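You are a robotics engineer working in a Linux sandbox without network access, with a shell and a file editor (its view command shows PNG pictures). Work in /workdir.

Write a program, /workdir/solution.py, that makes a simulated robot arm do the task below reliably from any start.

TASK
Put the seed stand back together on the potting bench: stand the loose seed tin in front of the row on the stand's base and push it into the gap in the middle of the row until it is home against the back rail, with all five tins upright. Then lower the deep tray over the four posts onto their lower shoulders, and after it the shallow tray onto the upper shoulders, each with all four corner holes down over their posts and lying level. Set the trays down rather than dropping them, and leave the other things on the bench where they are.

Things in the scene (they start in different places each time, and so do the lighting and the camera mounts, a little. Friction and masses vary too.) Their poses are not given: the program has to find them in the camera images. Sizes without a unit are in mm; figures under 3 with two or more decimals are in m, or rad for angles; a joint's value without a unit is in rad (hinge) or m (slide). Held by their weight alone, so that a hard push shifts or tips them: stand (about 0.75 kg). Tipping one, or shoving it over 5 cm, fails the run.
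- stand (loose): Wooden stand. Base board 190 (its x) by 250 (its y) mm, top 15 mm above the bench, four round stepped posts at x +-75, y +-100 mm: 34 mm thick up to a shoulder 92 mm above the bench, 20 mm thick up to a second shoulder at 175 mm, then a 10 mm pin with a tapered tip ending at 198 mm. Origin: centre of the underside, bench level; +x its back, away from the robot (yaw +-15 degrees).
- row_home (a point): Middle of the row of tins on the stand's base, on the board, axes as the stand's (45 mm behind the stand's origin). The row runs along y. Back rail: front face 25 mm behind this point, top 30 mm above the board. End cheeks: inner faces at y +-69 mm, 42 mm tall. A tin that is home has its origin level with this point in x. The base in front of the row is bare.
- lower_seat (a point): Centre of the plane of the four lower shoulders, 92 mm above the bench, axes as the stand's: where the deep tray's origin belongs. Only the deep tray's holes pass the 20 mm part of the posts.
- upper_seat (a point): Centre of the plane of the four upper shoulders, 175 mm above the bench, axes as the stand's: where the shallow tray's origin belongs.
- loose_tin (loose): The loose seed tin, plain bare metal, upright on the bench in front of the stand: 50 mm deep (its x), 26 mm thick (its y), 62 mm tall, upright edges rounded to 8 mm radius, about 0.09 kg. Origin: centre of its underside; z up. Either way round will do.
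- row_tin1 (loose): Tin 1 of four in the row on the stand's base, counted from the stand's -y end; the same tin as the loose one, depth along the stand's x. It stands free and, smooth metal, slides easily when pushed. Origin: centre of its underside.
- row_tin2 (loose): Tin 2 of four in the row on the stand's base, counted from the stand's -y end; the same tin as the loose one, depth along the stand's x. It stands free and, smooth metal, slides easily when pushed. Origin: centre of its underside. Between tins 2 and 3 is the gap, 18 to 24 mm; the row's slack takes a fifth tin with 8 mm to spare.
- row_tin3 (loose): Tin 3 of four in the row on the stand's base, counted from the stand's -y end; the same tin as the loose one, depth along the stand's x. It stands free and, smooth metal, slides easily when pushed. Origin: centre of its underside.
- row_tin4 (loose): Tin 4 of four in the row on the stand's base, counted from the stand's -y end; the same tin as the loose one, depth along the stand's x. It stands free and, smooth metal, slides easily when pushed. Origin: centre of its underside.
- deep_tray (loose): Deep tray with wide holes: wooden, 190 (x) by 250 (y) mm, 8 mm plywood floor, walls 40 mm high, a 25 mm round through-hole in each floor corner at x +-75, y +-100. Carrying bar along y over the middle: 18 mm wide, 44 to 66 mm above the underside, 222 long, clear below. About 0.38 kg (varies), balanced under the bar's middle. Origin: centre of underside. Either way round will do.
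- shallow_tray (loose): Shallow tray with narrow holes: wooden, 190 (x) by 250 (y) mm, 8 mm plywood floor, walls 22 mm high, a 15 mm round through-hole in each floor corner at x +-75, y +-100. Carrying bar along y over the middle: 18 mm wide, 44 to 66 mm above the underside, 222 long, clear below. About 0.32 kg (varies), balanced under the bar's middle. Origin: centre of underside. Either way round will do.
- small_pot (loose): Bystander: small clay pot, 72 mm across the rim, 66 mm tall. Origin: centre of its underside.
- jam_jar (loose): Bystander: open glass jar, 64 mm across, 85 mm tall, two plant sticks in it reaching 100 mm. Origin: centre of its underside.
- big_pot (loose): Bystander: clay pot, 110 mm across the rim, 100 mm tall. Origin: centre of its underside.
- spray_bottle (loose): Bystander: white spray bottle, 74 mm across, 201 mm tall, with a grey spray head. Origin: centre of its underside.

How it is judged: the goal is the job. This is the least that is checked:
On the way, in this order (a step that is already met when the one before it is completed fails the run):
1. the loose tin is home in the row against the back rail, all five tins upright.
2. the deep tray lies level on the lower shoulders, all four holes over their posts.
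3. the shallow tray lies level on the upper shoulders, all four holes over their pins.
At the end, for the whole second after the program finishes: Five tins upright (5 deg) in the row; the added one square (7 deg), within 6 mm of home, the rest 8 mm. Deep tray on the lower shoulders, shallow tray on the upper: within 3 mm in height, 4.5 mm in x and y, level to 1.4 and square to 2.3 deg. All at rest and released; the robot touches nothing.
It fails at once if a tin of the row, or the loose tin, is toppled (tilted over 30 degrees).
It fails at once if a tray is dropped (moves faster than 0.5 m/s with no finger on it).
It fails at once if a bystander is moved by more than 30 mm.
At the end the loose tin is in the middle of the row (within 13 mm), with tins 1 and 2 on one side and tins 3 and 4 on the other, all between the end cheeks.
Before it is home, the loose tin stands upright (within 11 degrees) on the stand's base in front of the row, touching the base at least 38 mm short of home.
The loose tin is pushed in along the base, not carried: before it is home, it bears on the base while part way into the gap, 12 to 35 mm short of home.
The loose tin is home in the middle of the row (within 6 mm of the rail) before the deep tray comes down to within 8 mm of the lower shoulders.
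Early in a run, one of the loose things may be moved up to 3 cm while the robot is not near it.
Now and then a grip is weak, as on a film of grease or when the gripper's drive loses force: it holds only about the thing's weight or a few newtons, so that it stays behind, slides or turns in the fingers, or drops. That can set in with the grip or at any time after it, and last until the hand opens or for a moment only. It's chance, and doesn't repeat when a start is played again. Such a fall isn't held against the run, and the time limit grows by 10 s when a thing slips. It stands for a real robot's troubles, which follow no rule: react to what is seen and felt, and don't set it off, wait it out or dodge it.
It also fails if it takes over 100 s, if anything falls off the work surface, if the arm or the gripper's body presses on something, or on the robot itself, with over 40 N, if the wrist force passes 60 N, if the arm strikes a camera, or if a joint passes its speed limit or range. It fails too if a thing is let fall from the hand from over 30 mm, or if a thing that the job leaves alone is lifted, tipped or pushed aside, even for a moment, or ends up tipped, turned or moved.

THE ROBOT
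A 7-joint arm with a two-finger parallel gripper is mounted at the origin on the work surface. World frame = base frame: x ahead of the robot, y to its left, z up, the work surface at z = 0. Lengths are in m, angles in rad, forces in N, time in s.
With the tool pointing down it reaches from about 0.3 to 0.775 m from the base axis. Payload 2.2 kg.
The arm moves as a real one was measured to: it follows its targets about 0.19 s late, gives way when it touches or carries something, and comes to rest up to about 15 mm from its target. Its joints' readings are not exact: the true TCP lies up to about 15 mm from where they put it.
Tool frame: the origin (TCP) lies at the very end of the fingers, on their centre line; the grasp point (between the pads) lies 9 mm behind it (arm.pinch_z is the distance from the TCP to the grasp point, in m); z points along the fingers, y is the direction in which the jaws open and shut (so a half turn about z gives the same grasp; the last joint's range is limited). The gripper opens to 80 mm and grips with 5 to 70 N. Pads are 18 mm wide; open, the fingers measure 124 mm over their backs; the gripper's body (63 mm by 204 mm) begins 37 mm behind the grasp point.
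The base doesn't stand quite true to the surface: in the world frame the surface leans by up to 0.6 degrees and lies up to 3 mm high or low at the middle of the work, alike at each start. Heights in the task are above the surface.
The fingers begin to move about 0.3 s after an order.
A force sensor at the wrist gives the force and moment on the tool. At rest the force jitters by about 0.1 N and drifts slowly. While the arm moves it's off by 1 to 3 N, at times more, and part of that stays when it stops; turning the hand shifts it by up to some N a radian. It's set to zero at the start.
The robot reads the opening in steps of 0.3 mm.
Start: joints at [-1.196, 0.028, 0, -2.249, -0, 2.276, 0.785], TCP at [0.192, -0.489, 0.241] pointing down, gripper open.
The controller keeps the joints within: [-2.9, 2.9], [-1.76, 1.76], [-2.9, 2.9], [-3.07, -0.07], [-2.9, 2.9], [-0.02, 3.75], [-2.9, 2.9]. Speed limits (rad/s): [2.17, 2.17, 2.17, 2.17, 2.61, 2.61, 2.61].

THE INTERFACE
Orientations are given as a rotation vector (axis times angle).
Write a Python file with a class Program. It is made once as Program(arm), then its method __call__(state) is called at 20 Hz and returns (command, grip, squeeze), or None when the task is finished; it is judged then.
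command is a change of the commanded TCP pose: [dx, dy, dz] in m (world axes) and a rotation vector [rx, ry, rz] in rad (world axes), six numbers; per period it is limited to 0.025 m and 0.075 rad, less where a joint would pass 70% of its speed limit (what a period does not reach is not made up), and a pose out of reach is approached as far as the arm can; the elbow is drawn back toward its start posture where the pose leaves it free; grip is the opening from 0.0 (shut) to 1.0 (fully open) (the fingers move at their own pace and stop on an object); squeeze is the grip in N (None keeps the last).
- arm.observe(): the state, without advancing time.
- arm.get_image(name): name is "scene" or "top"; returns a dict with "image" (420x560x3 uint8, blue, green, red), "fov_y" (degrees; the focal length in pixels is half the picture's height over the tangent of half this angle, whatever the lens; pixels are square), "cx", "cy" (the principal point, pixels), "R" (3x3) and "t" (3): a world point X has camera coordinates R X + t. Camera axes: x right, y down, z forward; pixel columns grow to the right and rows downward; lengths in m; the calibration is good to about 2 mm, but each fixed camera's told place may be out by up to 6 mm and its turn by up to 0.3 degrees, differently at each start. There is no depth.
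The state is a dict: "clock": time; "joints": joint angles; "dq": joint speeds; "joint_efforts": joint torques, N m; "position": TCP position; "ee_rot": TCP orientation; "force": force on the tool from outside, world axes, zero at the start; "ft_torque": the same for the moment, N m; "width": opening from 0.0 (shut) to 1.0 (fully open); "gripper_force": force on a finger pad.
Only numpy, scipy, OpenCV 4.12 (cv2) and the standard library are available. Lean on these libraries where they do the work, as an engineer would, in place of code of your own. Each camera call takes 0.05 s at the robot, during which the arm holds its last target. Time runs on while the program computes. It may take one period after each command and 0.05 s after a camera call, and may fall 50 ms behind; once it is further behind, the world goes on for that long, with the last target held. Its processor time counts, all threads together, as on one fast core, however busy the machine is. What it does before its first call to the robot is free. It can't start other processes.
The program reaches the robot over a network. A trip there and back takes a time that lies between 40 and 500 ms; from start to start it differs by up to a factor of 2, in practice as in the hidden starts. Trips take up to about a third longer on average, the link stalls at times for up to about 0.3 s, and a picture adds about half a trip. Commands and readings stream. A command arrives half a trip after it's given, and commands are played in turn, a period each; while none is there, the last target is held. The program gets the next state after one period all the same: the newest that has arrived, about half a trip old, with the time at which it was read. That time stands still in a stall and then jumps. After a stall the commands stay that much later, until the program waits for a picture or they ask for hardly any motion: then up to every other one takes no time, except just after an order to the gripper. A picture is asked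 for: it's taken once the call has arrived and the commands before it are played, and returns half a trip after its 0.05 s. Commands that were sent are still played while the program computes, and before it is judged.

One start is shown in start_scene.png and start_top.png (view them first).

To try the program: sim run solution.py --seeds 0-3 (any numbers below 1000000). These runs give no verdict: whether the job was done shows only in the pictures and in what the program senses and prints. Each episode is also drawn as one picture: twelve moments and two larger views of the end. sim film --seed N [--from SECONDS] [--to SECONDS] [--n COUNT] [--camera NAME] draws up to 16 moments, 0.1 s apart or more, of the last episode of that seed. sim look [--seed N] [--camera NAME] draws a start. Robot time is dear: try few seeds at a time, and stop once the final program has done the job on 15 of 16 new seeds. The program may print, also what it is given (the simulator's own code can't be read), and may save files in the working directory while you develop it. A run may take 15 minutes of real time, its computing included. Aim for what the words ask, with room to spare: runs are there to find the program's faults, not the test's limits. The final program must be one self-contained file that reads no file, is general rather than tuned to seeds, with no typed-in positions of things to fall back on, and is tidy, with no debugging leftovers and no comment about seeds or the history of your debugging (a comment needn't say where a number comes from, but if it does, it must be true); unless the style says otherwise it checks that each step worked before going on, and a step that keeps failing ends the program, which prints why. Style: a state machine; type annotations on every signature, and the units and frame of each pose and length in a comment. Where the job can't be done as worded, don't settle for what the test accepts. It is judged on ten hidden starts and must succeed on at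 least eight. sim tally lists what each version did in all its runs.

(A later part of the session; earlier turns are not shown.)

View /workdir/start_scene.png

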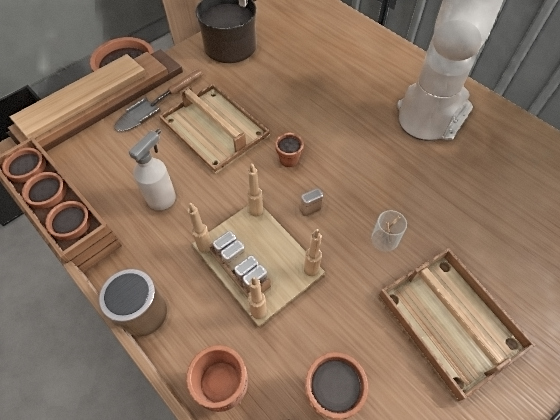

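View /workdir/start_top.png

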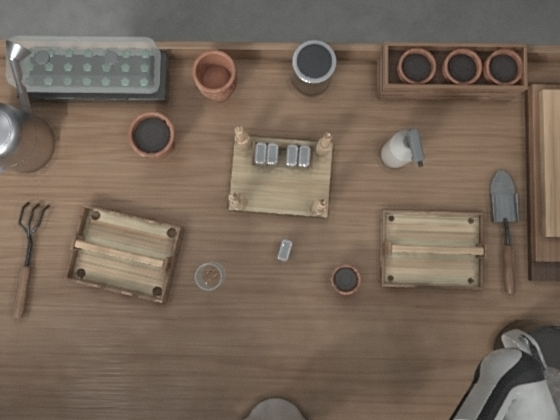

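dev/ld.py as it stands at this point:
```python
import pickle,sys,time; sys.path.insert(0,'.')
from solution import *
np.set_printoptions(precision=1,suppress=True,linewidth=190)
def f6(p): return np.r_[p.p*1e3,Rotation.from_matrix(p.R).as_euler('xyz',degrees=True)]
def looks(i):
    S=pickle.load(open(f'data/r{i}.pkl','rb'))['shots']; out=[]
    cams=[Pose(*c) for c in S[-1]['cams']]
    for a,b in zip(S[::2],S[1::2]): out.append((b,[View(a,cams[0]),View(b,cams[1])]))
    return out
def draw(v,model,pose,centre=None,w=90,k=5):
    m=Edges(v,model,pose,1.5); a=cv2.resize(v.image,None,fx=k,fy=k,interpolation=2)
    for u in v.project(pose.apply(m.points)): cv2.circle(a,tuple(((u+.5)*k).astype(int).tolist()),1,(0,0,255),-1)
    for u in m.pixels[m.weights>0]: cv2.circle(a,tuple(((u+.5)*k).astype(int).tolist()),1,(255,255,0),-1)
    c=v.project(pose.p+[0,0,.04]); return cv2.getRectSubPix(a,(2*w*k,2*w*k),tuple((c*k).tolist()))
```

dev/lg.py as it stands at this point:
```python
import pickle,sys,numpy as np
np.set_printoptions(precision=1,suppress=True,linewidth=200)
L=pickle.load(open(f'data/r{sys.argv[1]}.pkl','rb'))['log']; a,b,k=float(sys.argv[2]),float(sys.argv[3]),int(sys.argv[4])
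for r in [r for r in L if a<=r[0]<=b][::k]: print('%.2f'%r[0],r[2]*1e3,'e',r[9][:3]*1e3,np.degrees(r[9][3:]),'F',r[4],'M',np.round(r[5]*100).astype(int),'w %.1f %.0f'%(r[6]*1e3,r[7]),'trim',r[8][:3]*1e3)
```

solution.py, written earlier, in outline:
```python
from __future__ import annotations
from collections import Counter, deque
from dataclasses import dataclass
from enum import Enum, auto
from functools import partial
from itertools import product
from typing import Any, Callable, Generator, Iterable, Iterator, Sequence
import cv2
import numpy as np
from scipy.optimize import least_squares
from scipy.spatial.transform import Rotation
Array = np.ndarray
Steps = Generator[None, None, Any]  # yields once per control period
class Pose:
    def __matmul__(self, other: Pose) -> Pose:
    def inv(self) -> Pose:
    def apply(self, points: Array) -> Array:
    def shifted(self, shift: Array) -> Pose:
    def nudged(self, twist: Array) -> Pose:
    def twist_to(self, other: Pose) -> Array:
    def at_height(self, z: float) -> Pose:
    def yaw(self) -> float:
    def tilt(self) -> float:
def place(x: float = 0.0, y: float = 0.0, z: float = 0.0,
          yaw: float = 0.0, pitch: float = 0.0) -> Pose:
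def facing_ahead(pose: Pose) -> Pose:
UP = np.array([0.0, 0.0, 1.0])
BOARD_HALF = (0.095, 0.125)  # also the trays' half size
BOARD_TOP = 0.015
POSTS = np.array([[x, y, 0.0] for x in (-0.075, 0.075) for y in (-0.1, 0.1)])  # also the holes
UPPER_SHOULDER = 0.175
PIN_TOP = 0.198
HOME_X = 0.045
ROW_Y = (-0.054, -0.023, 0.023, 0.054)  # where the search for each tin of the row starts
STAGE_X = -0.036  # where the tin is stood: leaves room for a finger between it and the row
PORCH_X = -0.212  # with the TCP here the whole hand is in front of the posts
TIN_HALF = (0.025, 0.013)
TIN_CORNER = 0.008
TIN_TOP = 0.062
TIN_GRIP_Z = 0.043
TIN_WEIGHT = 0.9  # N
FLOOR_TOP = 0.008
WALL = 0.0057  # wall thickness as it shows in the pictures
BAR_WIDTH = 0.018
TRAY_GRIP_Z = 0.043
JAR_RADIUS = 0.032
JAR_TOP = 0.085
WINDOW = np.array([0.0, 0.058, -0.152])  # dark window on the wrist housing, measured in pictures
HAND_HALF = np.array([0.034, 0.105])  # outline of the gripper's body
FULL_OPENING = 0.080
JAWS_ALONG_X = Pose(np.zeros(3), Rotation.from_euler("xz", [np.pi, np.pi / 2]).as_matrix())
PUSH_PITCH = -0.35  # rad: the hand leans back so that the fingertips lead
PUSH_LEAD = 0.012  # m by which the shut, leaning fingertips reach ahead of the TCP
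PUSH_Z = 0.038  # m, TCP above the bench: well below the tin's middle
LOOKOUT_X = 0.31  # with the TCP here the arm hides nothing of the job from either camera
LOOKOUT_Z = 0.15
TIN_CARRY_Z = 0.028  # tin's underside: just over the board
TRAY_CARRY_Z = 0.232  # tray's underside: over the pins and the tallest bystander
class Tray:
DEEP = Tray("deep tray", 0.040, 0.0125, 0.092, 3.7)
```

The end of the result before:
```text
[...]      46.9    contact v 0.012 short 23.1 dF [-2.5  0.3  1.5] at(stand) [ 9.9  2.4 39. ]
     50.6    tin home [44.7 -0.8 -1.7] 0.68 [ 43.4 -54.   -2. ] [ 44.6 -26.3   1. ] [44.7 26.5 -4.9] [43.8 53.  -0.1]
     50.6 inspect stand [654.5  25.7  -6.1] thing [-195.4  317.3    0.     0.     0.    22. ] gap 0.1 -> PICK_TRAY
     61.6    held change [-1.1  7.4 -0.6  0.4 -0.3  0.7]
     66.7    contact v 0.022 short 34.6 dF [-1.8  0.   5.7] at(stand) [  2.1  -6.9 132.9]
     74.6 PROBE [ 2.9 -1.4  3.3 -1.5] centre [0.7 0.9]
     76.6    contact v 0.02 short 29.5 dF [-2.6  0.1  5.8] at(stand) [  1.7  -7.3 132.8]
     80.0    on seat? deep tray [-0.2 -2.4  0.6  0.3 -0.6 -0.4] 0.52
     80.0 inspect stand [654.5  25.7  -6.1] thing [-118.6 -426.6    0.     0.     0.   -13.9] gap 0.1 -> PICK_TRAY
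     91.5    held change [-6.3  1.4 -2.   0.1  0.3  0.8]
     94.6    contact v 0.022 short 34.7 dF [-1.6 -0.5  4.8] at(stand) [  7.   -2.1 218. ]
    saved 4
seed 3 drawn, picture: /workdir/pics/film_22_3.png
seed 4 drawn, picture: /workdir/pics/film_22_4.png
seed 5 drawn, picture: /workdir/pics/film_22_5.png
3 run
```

```bash
cd /workdir; cat > dev/t13.py <<'E'
from ld import *
import solution
def cap(v,X):
    uv=v.project(X); k=v.focal/np.linalg.norm(X-v.pose.p); r=int(.07*k); u0,v0=np.maximum(uv.astype(int)-r,0)
    roi=v.image[v0:v0+2*r,u0:u0+2*r].max(2).astype(np.float32); g=v.greyness[v0:v0+2*r,u0:u0+2*r]
    m=((roi<.55*np.percentile(roi,90))&(g>.5)).astype(np.uint8); m=cv2.morphologyEx(m,cv2.MORPH_CLOSE,np.ones((3,3))); n,l,st,c=cv2.connectedComponentsWithStats(m); i=1+st[1:,4].argmax(); return c[i]+[u0,v0]
for i in map(int,sys.argv[1:]):
    for s,V in looks(i)[1:7]:
        H=Pose(*s['hand']); X=H.apply(WINDOW); w=[find_window(v,X) for v in V]
        f=[(v,a) for v,a in zip(V,w) if a is not None]
        d=solve(lambda d:np.concatenate([v.project(X+d)-a for v,a in f]+[d*20]),np.zeros(3))
        C=H.apply(np.array([0,0,-.3])); c=[cap(v,C) for v in V]; e=solve(lambda d:np.concatenate([v.project(C+d)-a for v,a in zip(V,c)]),np.zeros(3))
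        print(i,round(s['clock'],1),s['state'],f6(H)[[0,1,2,5]],len(f),'shift',d*1e3,'cap-win',(e-d)*1e3)
E
python3 dev/t13.py 3 5 4 1; python3 dev/lg.py 3 6.8 15.6 5
```

```text
3 4.7 inspect [309.9 -40.6 149.9  92.3] 2 shift [-2.7 -0.3 -1.8] cap-win [1.3 1.8 8.2]
3 6.5 pick_tin [384.5  20.9  86.6  60.3] 2 shift [-1.5  0.5 -1.9] cap-win [ 1.7  0.1 -7.8]
3 11.3 stand_tin [406.9 -23.9  61.3  92.9] 2 shift [0.4 1.7 0.9] cap-win [ 1.  -0.6 -8.7]
3 17.7 inspect [312.  -37.1 145.1  92.2] 2 shift [0.8 1.6 1.1] cap-win [ 1.8  2.5 11.5]
3 19.6 pick_tin [392.6 -68.5  97.8  91.1] 2 shift [-0.1  0.7  0.1] cap-win [ 0.9 -1.1 -9.2]
3 29.1 inspect [310.4 -38.6 150.5  92.3] 2 shift [ 0.1 -0.7  0.2] cap-win [1.5 2.2 7.2]
5 4.4 inspect [311.3  72.8 149.8  77.9] 2 shift [-4.7  0.3 -3.1] cap-win [ 7.8 -8.1 18.3]
5 6.3 pick_tin [395.6  28.1  86.3  84.3] 2 shift [-1.   3.4 -1.9] cap-win [ 1.3 -0.6 -8.2]
5 10.3 stand_tin [422.4  61.5  66.  102.5] 2 shift [0.2 2.  1.5] cap-win [ 1.6 -0.7 -7.7]
5 16.8 inspect [312.   75.5 144.2  78.2] 2 shift [0.3 1.4 0.9] cap-win [ 6.2 -5.7 12. ]
5 18.8 pick_tin [431.7  14.   97.   76.8] 2 shift [-0.4  1.2 -0.1] cap-win [ 1.5 -0.6 -8.8]
5 28.9 inspect [310.9  73.1 150.   78.6] 2 shift [ 0.5 -0.9  0.4] cap-win [ 7.  -7.3 13. ]
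4 4.7 inspect [311.1  60.4 149.8  83.8] 2 shift [-1.3 -2.3 -3.1] cap-win [ 6.5 -4.8 14.5]
4 6.7 pick_tin [395.  -71.9  86.8  64.7] 2 shift [-0.2  3.6 -1.2] cap-win [ 0.9 -1.5 -9.7]
4 11.3 stand_tin [442.5  39.8  70.2  83.7] 2 shift [0.7 0.3 2.6] cap-win [ 2.5 -1.2 -8.2]
4 17.6 inspect [311.9  62.5 143.7  84.1] 2 shift [0.5 0.1 1.1] cap-win [ 5.6 -3.9  9.8]
4 19.6 pick_tin [425.   17.9  96.6  82.3] 2 shift [-0.2  1.5  0.3] cap-win [ 1.7 -1.  -8.9]
4 30.0 inspect [311.   58.5 150.3  84.5] 2 shift [ 0.3 -1.3 -0.4] cap-win [ 6.7 -5.2 11.2]
1 4.6 inspect [310.8  47.  149.6  78.4] 2 shift [-4.6  1.1 -1.6] cap-win [ 7.6 -5.9 20.5]
1 6.4 pick_tin [428.4   1.5  87.2 104.8] 2 shift [-0.2  2.4 -1.2] cap-win [ 1.4 -0.8 -9. ]
1 10.2 stand_tin [418.6  16.6  67.6  78.9] 2 shift [-0.9  0.8  0.4] cap-win [ 1.9 -0.7 -8.3]
1 17.7 inspect [311.5  47.8 148.3  78.3] 2 shift [-0.1  0.4  0.2] cap-win [ 7.5 -5.1 19.2]
1 20.6 push_tin [538.    0.6  38.4  78.3] 2 shift [-1.   0.2 -0.7] cap-win [ 5.9 -0.1 -6.7]
1 28.0 inspect [310.4  48.9 146.8  78.4] 2 shift [-0.9  0.  -0.5] cap-win [ 7.6 -5.3 17.2]
6.89 [383.2  21.4  85.2] e [-0.2  4.4  1.3] [-0.  -0.3  2.1] F [-0.4 -0.3 -0.2] M [-1  1  0] w 80.0 0 trim [0. 0. 0.]
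7.14 [383.1  22.6  85.2] e [ 5.8 34.9 -1.6] [ 0.  -0.3 14.9] F [-0.3 -0.9 -0.8] M [-10   3  -3] w 80.0 0 trim [0. 0. 0.]
7.32 [384.4  35.7  85.6] e [18.8 29.3 -2.6] [ 0.1 -0.1 11.4] F [-1.  -1.  -0.3] M [-7  4  0] w 80.0 0 trim [0. 0. 0.]
7.63 [397.6  65.8  85.8] e [  5.6  -0.7 -16.8] [-0.1  0.2  1.1] F [-0.2  0.4 -0.4] M [2 2 1] w 80.0 0 trim [0.1 0.1 0. ]
7.88 [403.7  65.1  82. ] e [ -0.5  -0.1 -32.6] [-0.1  0.1  0.1] F [-0.3 -0.6  0.5] M [-3  0  1] w 80.0 0 trim [ 0.3 -0.3  0. ]
8.14 [403.4  62.9  65.6] e [ -0.2   2.2 -22.6] [ 0.1  0.2 -0.1] F [-0.7 -0.5 -0.1] M [-3  2  0] w 80.0 0 trim [ 0.2  0.2 -1. ]
8.39 [402.8  63.4  47.4] e [ 0.4  1.6 -4.4] [ 0.  -0.1 -0.2] F [-0.7 -1.  -0.2] M [-3  1  1] w 80.0 0 trim [ 0.2  0.8 -3.1]
8.64 [403.7  64.4  41.1] e [-0.5  0.7  1.9] [ 0.  -0.3 -0.3] F [-0.7 -0.2 -0.4] M [-3  0  0] w 80.0 0 trim [ 0.3  0.9 -3.3]
8.89 [404.   64.6  40.3] e [-0.8  0.5  2.7] [ 0.2 -0.2 -0.4] F [-0.3 -0.1 -0.5] M [-2  0  0] w 80.0 0 trim [ 0.3  0.9 -3.3]
9.13 [403.5  65.1  40.1] e [-0.3 -0.   2.9] [ 0.2 -0.2 -0.4] F [-0.3 -0.3 -0.6] M [-2  2  0] w 66.9 0 trim [ 0.3  0.9 -3.3]
9.39 [403.4  64.9  40. ] e [-0.2  0.1  5.9] [ 0.1 -0.2 -0.2] F [-0.6 -0.3  1.2] M [-4 -2  1] w 49.5 30 trim [ 0.3  0.9 -3.3]
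9.63 [403.5  64.9  40.1] e [-0.2  0.  23.9] [ 0.  -0.1  0. ] F [-0.8 -0.2  0.5] M [-2  1  0] w 49.5 30 trim [ 0.3  0.9 -3.3]
9.89 [403.3  64.2  43.7] e [ 0.1 -1.4 24.4] [ 0.  -0.4  0.1] F [-0.5 -0.6 -1.9] M [-2  2  0] w 49.5 30 trim [ 0.3  0.9 -3.3]
10.14 [406.2  63.6  58.9] e [ -2.  -19.6   9.1] [ 0.2 -0.3  2.7] F [-0.7 -0.2 -1. ] M [-1 -2  0] w 49.5 30 trim [ 0.3  0.9 -3.3]
10.39 [405.7  58.1  62.6] e [ -0.3 -42.9   5.5] [ 0.3 -0.2  5.5] F [-0.6  0.5 -1.6] M [2 1 0] w 49.5 30 trim [ 0.3  0.9 -3.3]
10.64 [405.7  35.5  61.4] e [  0.8 -47.    6.6] [ 0.3 -0.5  6.1] F [-1.  -0.1 -2. ] M [2 0 1] w 49.5 30 trim [ 0.3  0.9 -3.3]
10.89 [407.5   3.3  61.4] e [ -0.4 -27.4   6.7] [ 0.3 -0.5  3.9] F [-0.4 -0.7 -2.1] M [-6 -2  0] w 49.5 30 trim [ 0.3  0.9 -3.3]
11.14 [407.1 -19.7  61.4] e [-0.1 -4.5  6.7] [ 0.3 -0.5  0.8] F [-0.3 -1.  -2. ] M [-9 -1  1] w 49.5 30 trim [ 0.3  0.9 -3.3]
11.86 [406.9 -23.9  61.3] e [  3.5 -10.7   6.7] [ 0.2 -0.5 -0.4] F [-0.5 -0.5 -1.8] M [-2  0  1] w 49.5 30 trim [ 0.3  0.9 -2.5]
12.11 [407.8 -27.4  61.9] e [24.6 -6.3  6.1] [ 0.3 -0.4 -0.5] F [-0.9 -0.3 -1.4] M [-3  6  0] w 49.5 30 trim [ 0.3  1.1 -0.5]
12.36 [423.6 -33.1  68.8] e [33.8  0.4 -0.8] [ 0.3  0.1 -0.3] F [-0.5 -0.5 -1.4] M [-4  4  0] w 49.5 30 trim [0.3 0.3 0.2]
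12.60 [447.1 -35.   72.4] e [35.3  3.4 -4.3] [ 0.3  0.3 -0.1] F [-0.5 -0.7 -1.2] M [-5  1  1] w 49.5 30 trim [ 0.3  0.5 -0.8]
12.85 [471.6 -32.9  71.7] e [35.8  2.4 -3.6] [ 0.1  0.2 -0.2] F [-0.5 -0.6 -1.8] M [-3  1  0] w 49.5 30 trim [ 0.3  1.  -2. ]
13.10 [495.6 -30.8  70.2] e [36.8  1.3 -2.2] [ 0.   0.1 -0.2] F [-0.6 -0.6 -1.5] M [-4  2  0] w 49.5 30 trim [ 0.3  1.  -2.8]
13.36 [518.5 -29.3  68.9] e [38.8  0.8 -0.9] [ 0.   0.  -0.3] F [-0.5 -0.5 -1.1] M [-4  1  0] w 49.5 30 trim [ 0.3  0.8 -3.3]
13.61 [542.4 -29.   68.9] e [37.6  1.5 -0.8] [ 0.  -0.  -0.2] F [-0.6 -0.6 -2.4] M [-5  1  1] w 49.5 30 trim [ 0.3  0.7 -3.5]
13.85 [566.1 -28.2  68.8] e [20.6  0.9 -0.7] [ 0.1 -0.1 -0.1] F [-0.4 -1.1 -1.6] M [-5 -1  0] w 49.5 30 trim [ 0.9  0.8 -3.6]
14.10 [583.6 -26.9  67.1] e [ 3.1 -0.3  1. ] [-0.  -0.  -0.1] F [-0.6 -0.1 -1.4] M [-5 -4  0] w 49.5 30 trim [ 2.2  0.7 -3.6]
14.36 [587.8 -27.3  65. ] e [-1.1  0.  -1.9] [-0.  -0.1 -0. ] F [-0.5 -0.4 -1.5] M [-5  1  0] w 49.5 30 trim [ 2.2  0.6 -3.6]
14.60 [587.7 -28.4  63.8] e [-1.   1.1 -5.7] [ 0.  -0.1  0.1] F [-0.9 -0.5 -1.4] M [-6  1  1] w 49.5 30 trim [ 1.8  0.8 -3.6]
14.86 [587.  -27.5  58.3] e [-0.3  0.3 -5.3] [ 0.  -0.2 -0. ] F [-0.4 -0.9 -1.4] M [-4  0  1] w 49.5 30 trim [ 1.7  1.1 -3.6]
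15.11 [587.4 -27.   57. ] e [-0.1  0.   0. ] [0. 0. 0.] F [-1.6 -0.   2.5] M [-1 28 -1] w 49.5 30 trim [ 1.6  1.  -3.6]
15.35 [587.7 -27.1  57. ] e [-0.4  0.1  0.1] [-0.   0.1  0. ] F [-1.8 -0.3  3.8] M [-5 37 -1] w 49.5 30 trim [ 1.6  1.  -3.6]
```

```bash
cd /workdir; cat > dev/t14.py <<'E'
from ld import *
for i in map(int,sys.argv[1:]):
    for s,V in looks(i)[1:]:
        if s['state'] not in('push_tin','pick_tin','stand_tin'): continue
        H=Pose(*s['hand']); S=Pose(*s['stand']); X=H.apply(WINDOW); w=[find_window(v,X) for v in V]
        f=[(v,a) for v,a in zip(V,w) if a is not None]
        d=solve(lambda d:np.concatenate([v.project(X+d)-a for v,a in f]+[d*20]),np.zeros(3))
        print(i,round(s['clock'],1),s['state'],f6(S.inv()@H)[[0,1,2,5]],len(f),'shift(stand axes)',S.R.T@d*1e3)
L=pickle.load(open('data/r3.pkl','rb')); S=Pose(*[s for s in L['shots'] if s['state']=='push_tin'][0]['stand'])
for r in [r for r in L['log'] if 32.5<r[0]<38][::4]: print(round(r[0],1),S.inv().apply(r[2])*1e3,np.degrees(r[9][3:]),S.R.T@r[4],np.round(r[5]*1000))
E
python3 dev/t14.py 3 4 5; sim film --seed 3 --from 33 --to 38.5 --n 8 --camera scene
```

```text
3 6.5 pick_tin [-235.8   55.7   86.6   58. ] 2 shift(stand axes) [-1.5  0.5 -1.9]
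3 11.3 stand_tin [-215.3   10.1   61.3   90.5] 2 shift(stand axes) [0.5 1.7 0.9]
3 19.6 pick_tin [-231.4  -33.8   97.8   88.8] 2 shift(stand axes) [-0.1  0.7  0.1]
3 32.6 push_tin [-91.1  -0.8  38.7  90.3] 2 shift(stand axes) [-0.  -1.3  1. ]
3 42.6 push_tin [-7.9  3.3 35.7 90. ] 2 shift(stand axes) [-0.   0.4 -1. ]
4 6.7 pick_tin [-246.1 -124.6   86.8   70.8] 2 shift(stand axes) [-0.6  3.5 -1.2]
4 11.3 stand_tin [-210.7   -8.4   70.2   89.7] 2 shift(stand axes) [0.7 0.3 2.6]
4 19.6 pick_tin [-225.8  -32.1   96.6   88.3] 2 shift(stand axes) [-0.4  1.5  0.3]
4 32.8 push_tin [-90.9  -3.4  39.7  90.4] 2 shift(stand axes) [-0.2  0.4 -0.5]
4 44.1 push_tin [-7.6  2.2 35.9 89.8] 2 shift(stand axes) [ 0.   0.1 -0.5]
5 6.3 pick_tin [-259.8  -28.2   86.3   96.3] 2 shift(stand axes) [-1.7  3.1 -1.9]
5 10.3 stand_tin [-240.6   10.    66.   114.5] 2 shift(stand axes) [-0.2  2.   1.5]
5 18.8 pick_tin [-221.6  -34.6   97.    88.8] 2 shift(stand axes) [-0.6  1.1 -0.1]
5 32.0 push_tin [-92.5  -0.3  39.1  89.4] 2 shift(stand axes) [1.  0.6 0.5]
32.5 [-91.3  -0.5  38.7] [-0.1  0.   0. ] [-0.6 -0.6 -0.4] [-32. 544.   3.]
33.1 [-91.2  -2.8  39.4] [ 0.3  0.  -0.4] [-0.3 -0.2 -0.1] [-45. 533.  -1.]
33.3 [-91.2  -2.6  39.5] [-0.   0.   0.3] [-0.5 -0.4 -0.4] [-44. 540.  -0.]
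33.5 [-91.   -1.   39.4] [-0.   0.   0.1] [-0.9 -0.4 -0. ] [-47. 532.   1.]
33.7 [-91.2  -0.5  39.3] [ 0.2  0.  -0.8] [-0.5  0.3 -0.7] [-34. 565.  22.]
33.9 [-88.2  -1.6  40.3] [-0.1  0.1  0.2] [-0.5 -0.1 -0.8] [-48. 536.   6.]
34.1 [-82.3  -2.   40.9] [-0.3  0.1  0.6] [-0.2 -0.5 -0.1] [-51. 532. -11.]
34.3 [-76.3  -2.3  40.4] [-0.   0.1 -0.2] [-0.1 -0.4 -0.6] [-54. 532.   5.]
34.5 [-71.1  -2.5  39.4] [-0.1  0.   0. ] [-0.9 -0.4 -0.2] [-65. 599.   2.]
34.7 [-65.3  -1.2  39. ] [-0.3 -0.   0.5] [-0.6 -0.4 -0.1] [-60. 588.   4.]
34.9 [-59.2  -0.7  38.7] [-0.2 -0.   0.1] [-0.5 -0.3  0.1] [-54. 597.   9.]
35.1 [-53.3  -1.6  38.4] [ 0.1 -0.  -0.4] [-1.1 -0.4  0.1] [-60. 593.  11.]
35.3 [-47.1  -1.3  38.3] [-0.2 -0.   0.2] [-1.2 -0.4  0.2] [-53. 594.  10.]
35.5 [-41.3  -0.6  38.3] [-0.2 -0.   0.4] [-1.2 -0.5 -0.1] [-54. 590.   3.]
35.7 [-35.7  -0.9  38.2] [ 0.   0.  -0.2] [-0.6 -0.6  0.2] [-62. 578.   1.]
35.9 [-31.6  -0.7  37.8] [-0. -0.  0.] [-1.  -0.3 -0.2] [-64. 650.  -4.]
36.1 [-26.2  -0.   37.9] [-0.2 -0.1  0.3] [-0.7 -0.3 -0.3] [-55. 610.  -1.]
36.3 [-20.4  -0.1  38. ] [-0. -0. -0.] [-0.9 -0.  -0.3] [-63. 613.   6.]
36.5 [-14.9  -0.6  38. ] [ 0.  -0.  -0.2] [-1.1 -0.4 -0.3] [-62. 612.  10.]
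36.7 [-9.4 -0.3 38.1] [-0.1 -0.   0.2] [-0.8 -0.3 -0.1] [-63. 628.   1.]
36.9 [-4.1 -0.1 38.1] [-0.1 -0.   0.2] [-1.2 -0.6 -0.1] [-66. 608.  -4.]
37.1 [ 1.7 -0.3 38.2] [ 0.  -0.  -0.1] [-0.1 -0.7 -0.1] [-57. 594.   3.]
37.3 [ 5.7 -0.4 38. ] [-0.  0.  0.] [-0.7 -0.2  0.2] [-60. 593.  -3.]
37.5 [ 8.3 -0.3 37.7] [-0.1  0.   0.2] [-0.6 -0.4  0.1] [-69. 605.   0.]
37.7 [ 9.3 -0.5 37.4] [ 0.  -0.1 -0.1] [-3.  -0.4  0.9] [-62. 941.   9.]
37.9 [ 9.4 -0.5 37.3] [ 0.  -0.3 -0.1] [-4.6 -0.2  1.8] [ -52. 1200.   18.]
picture: /workdir/pics/part_0_3.png
```

View /workdir/pics/part_0_3.png

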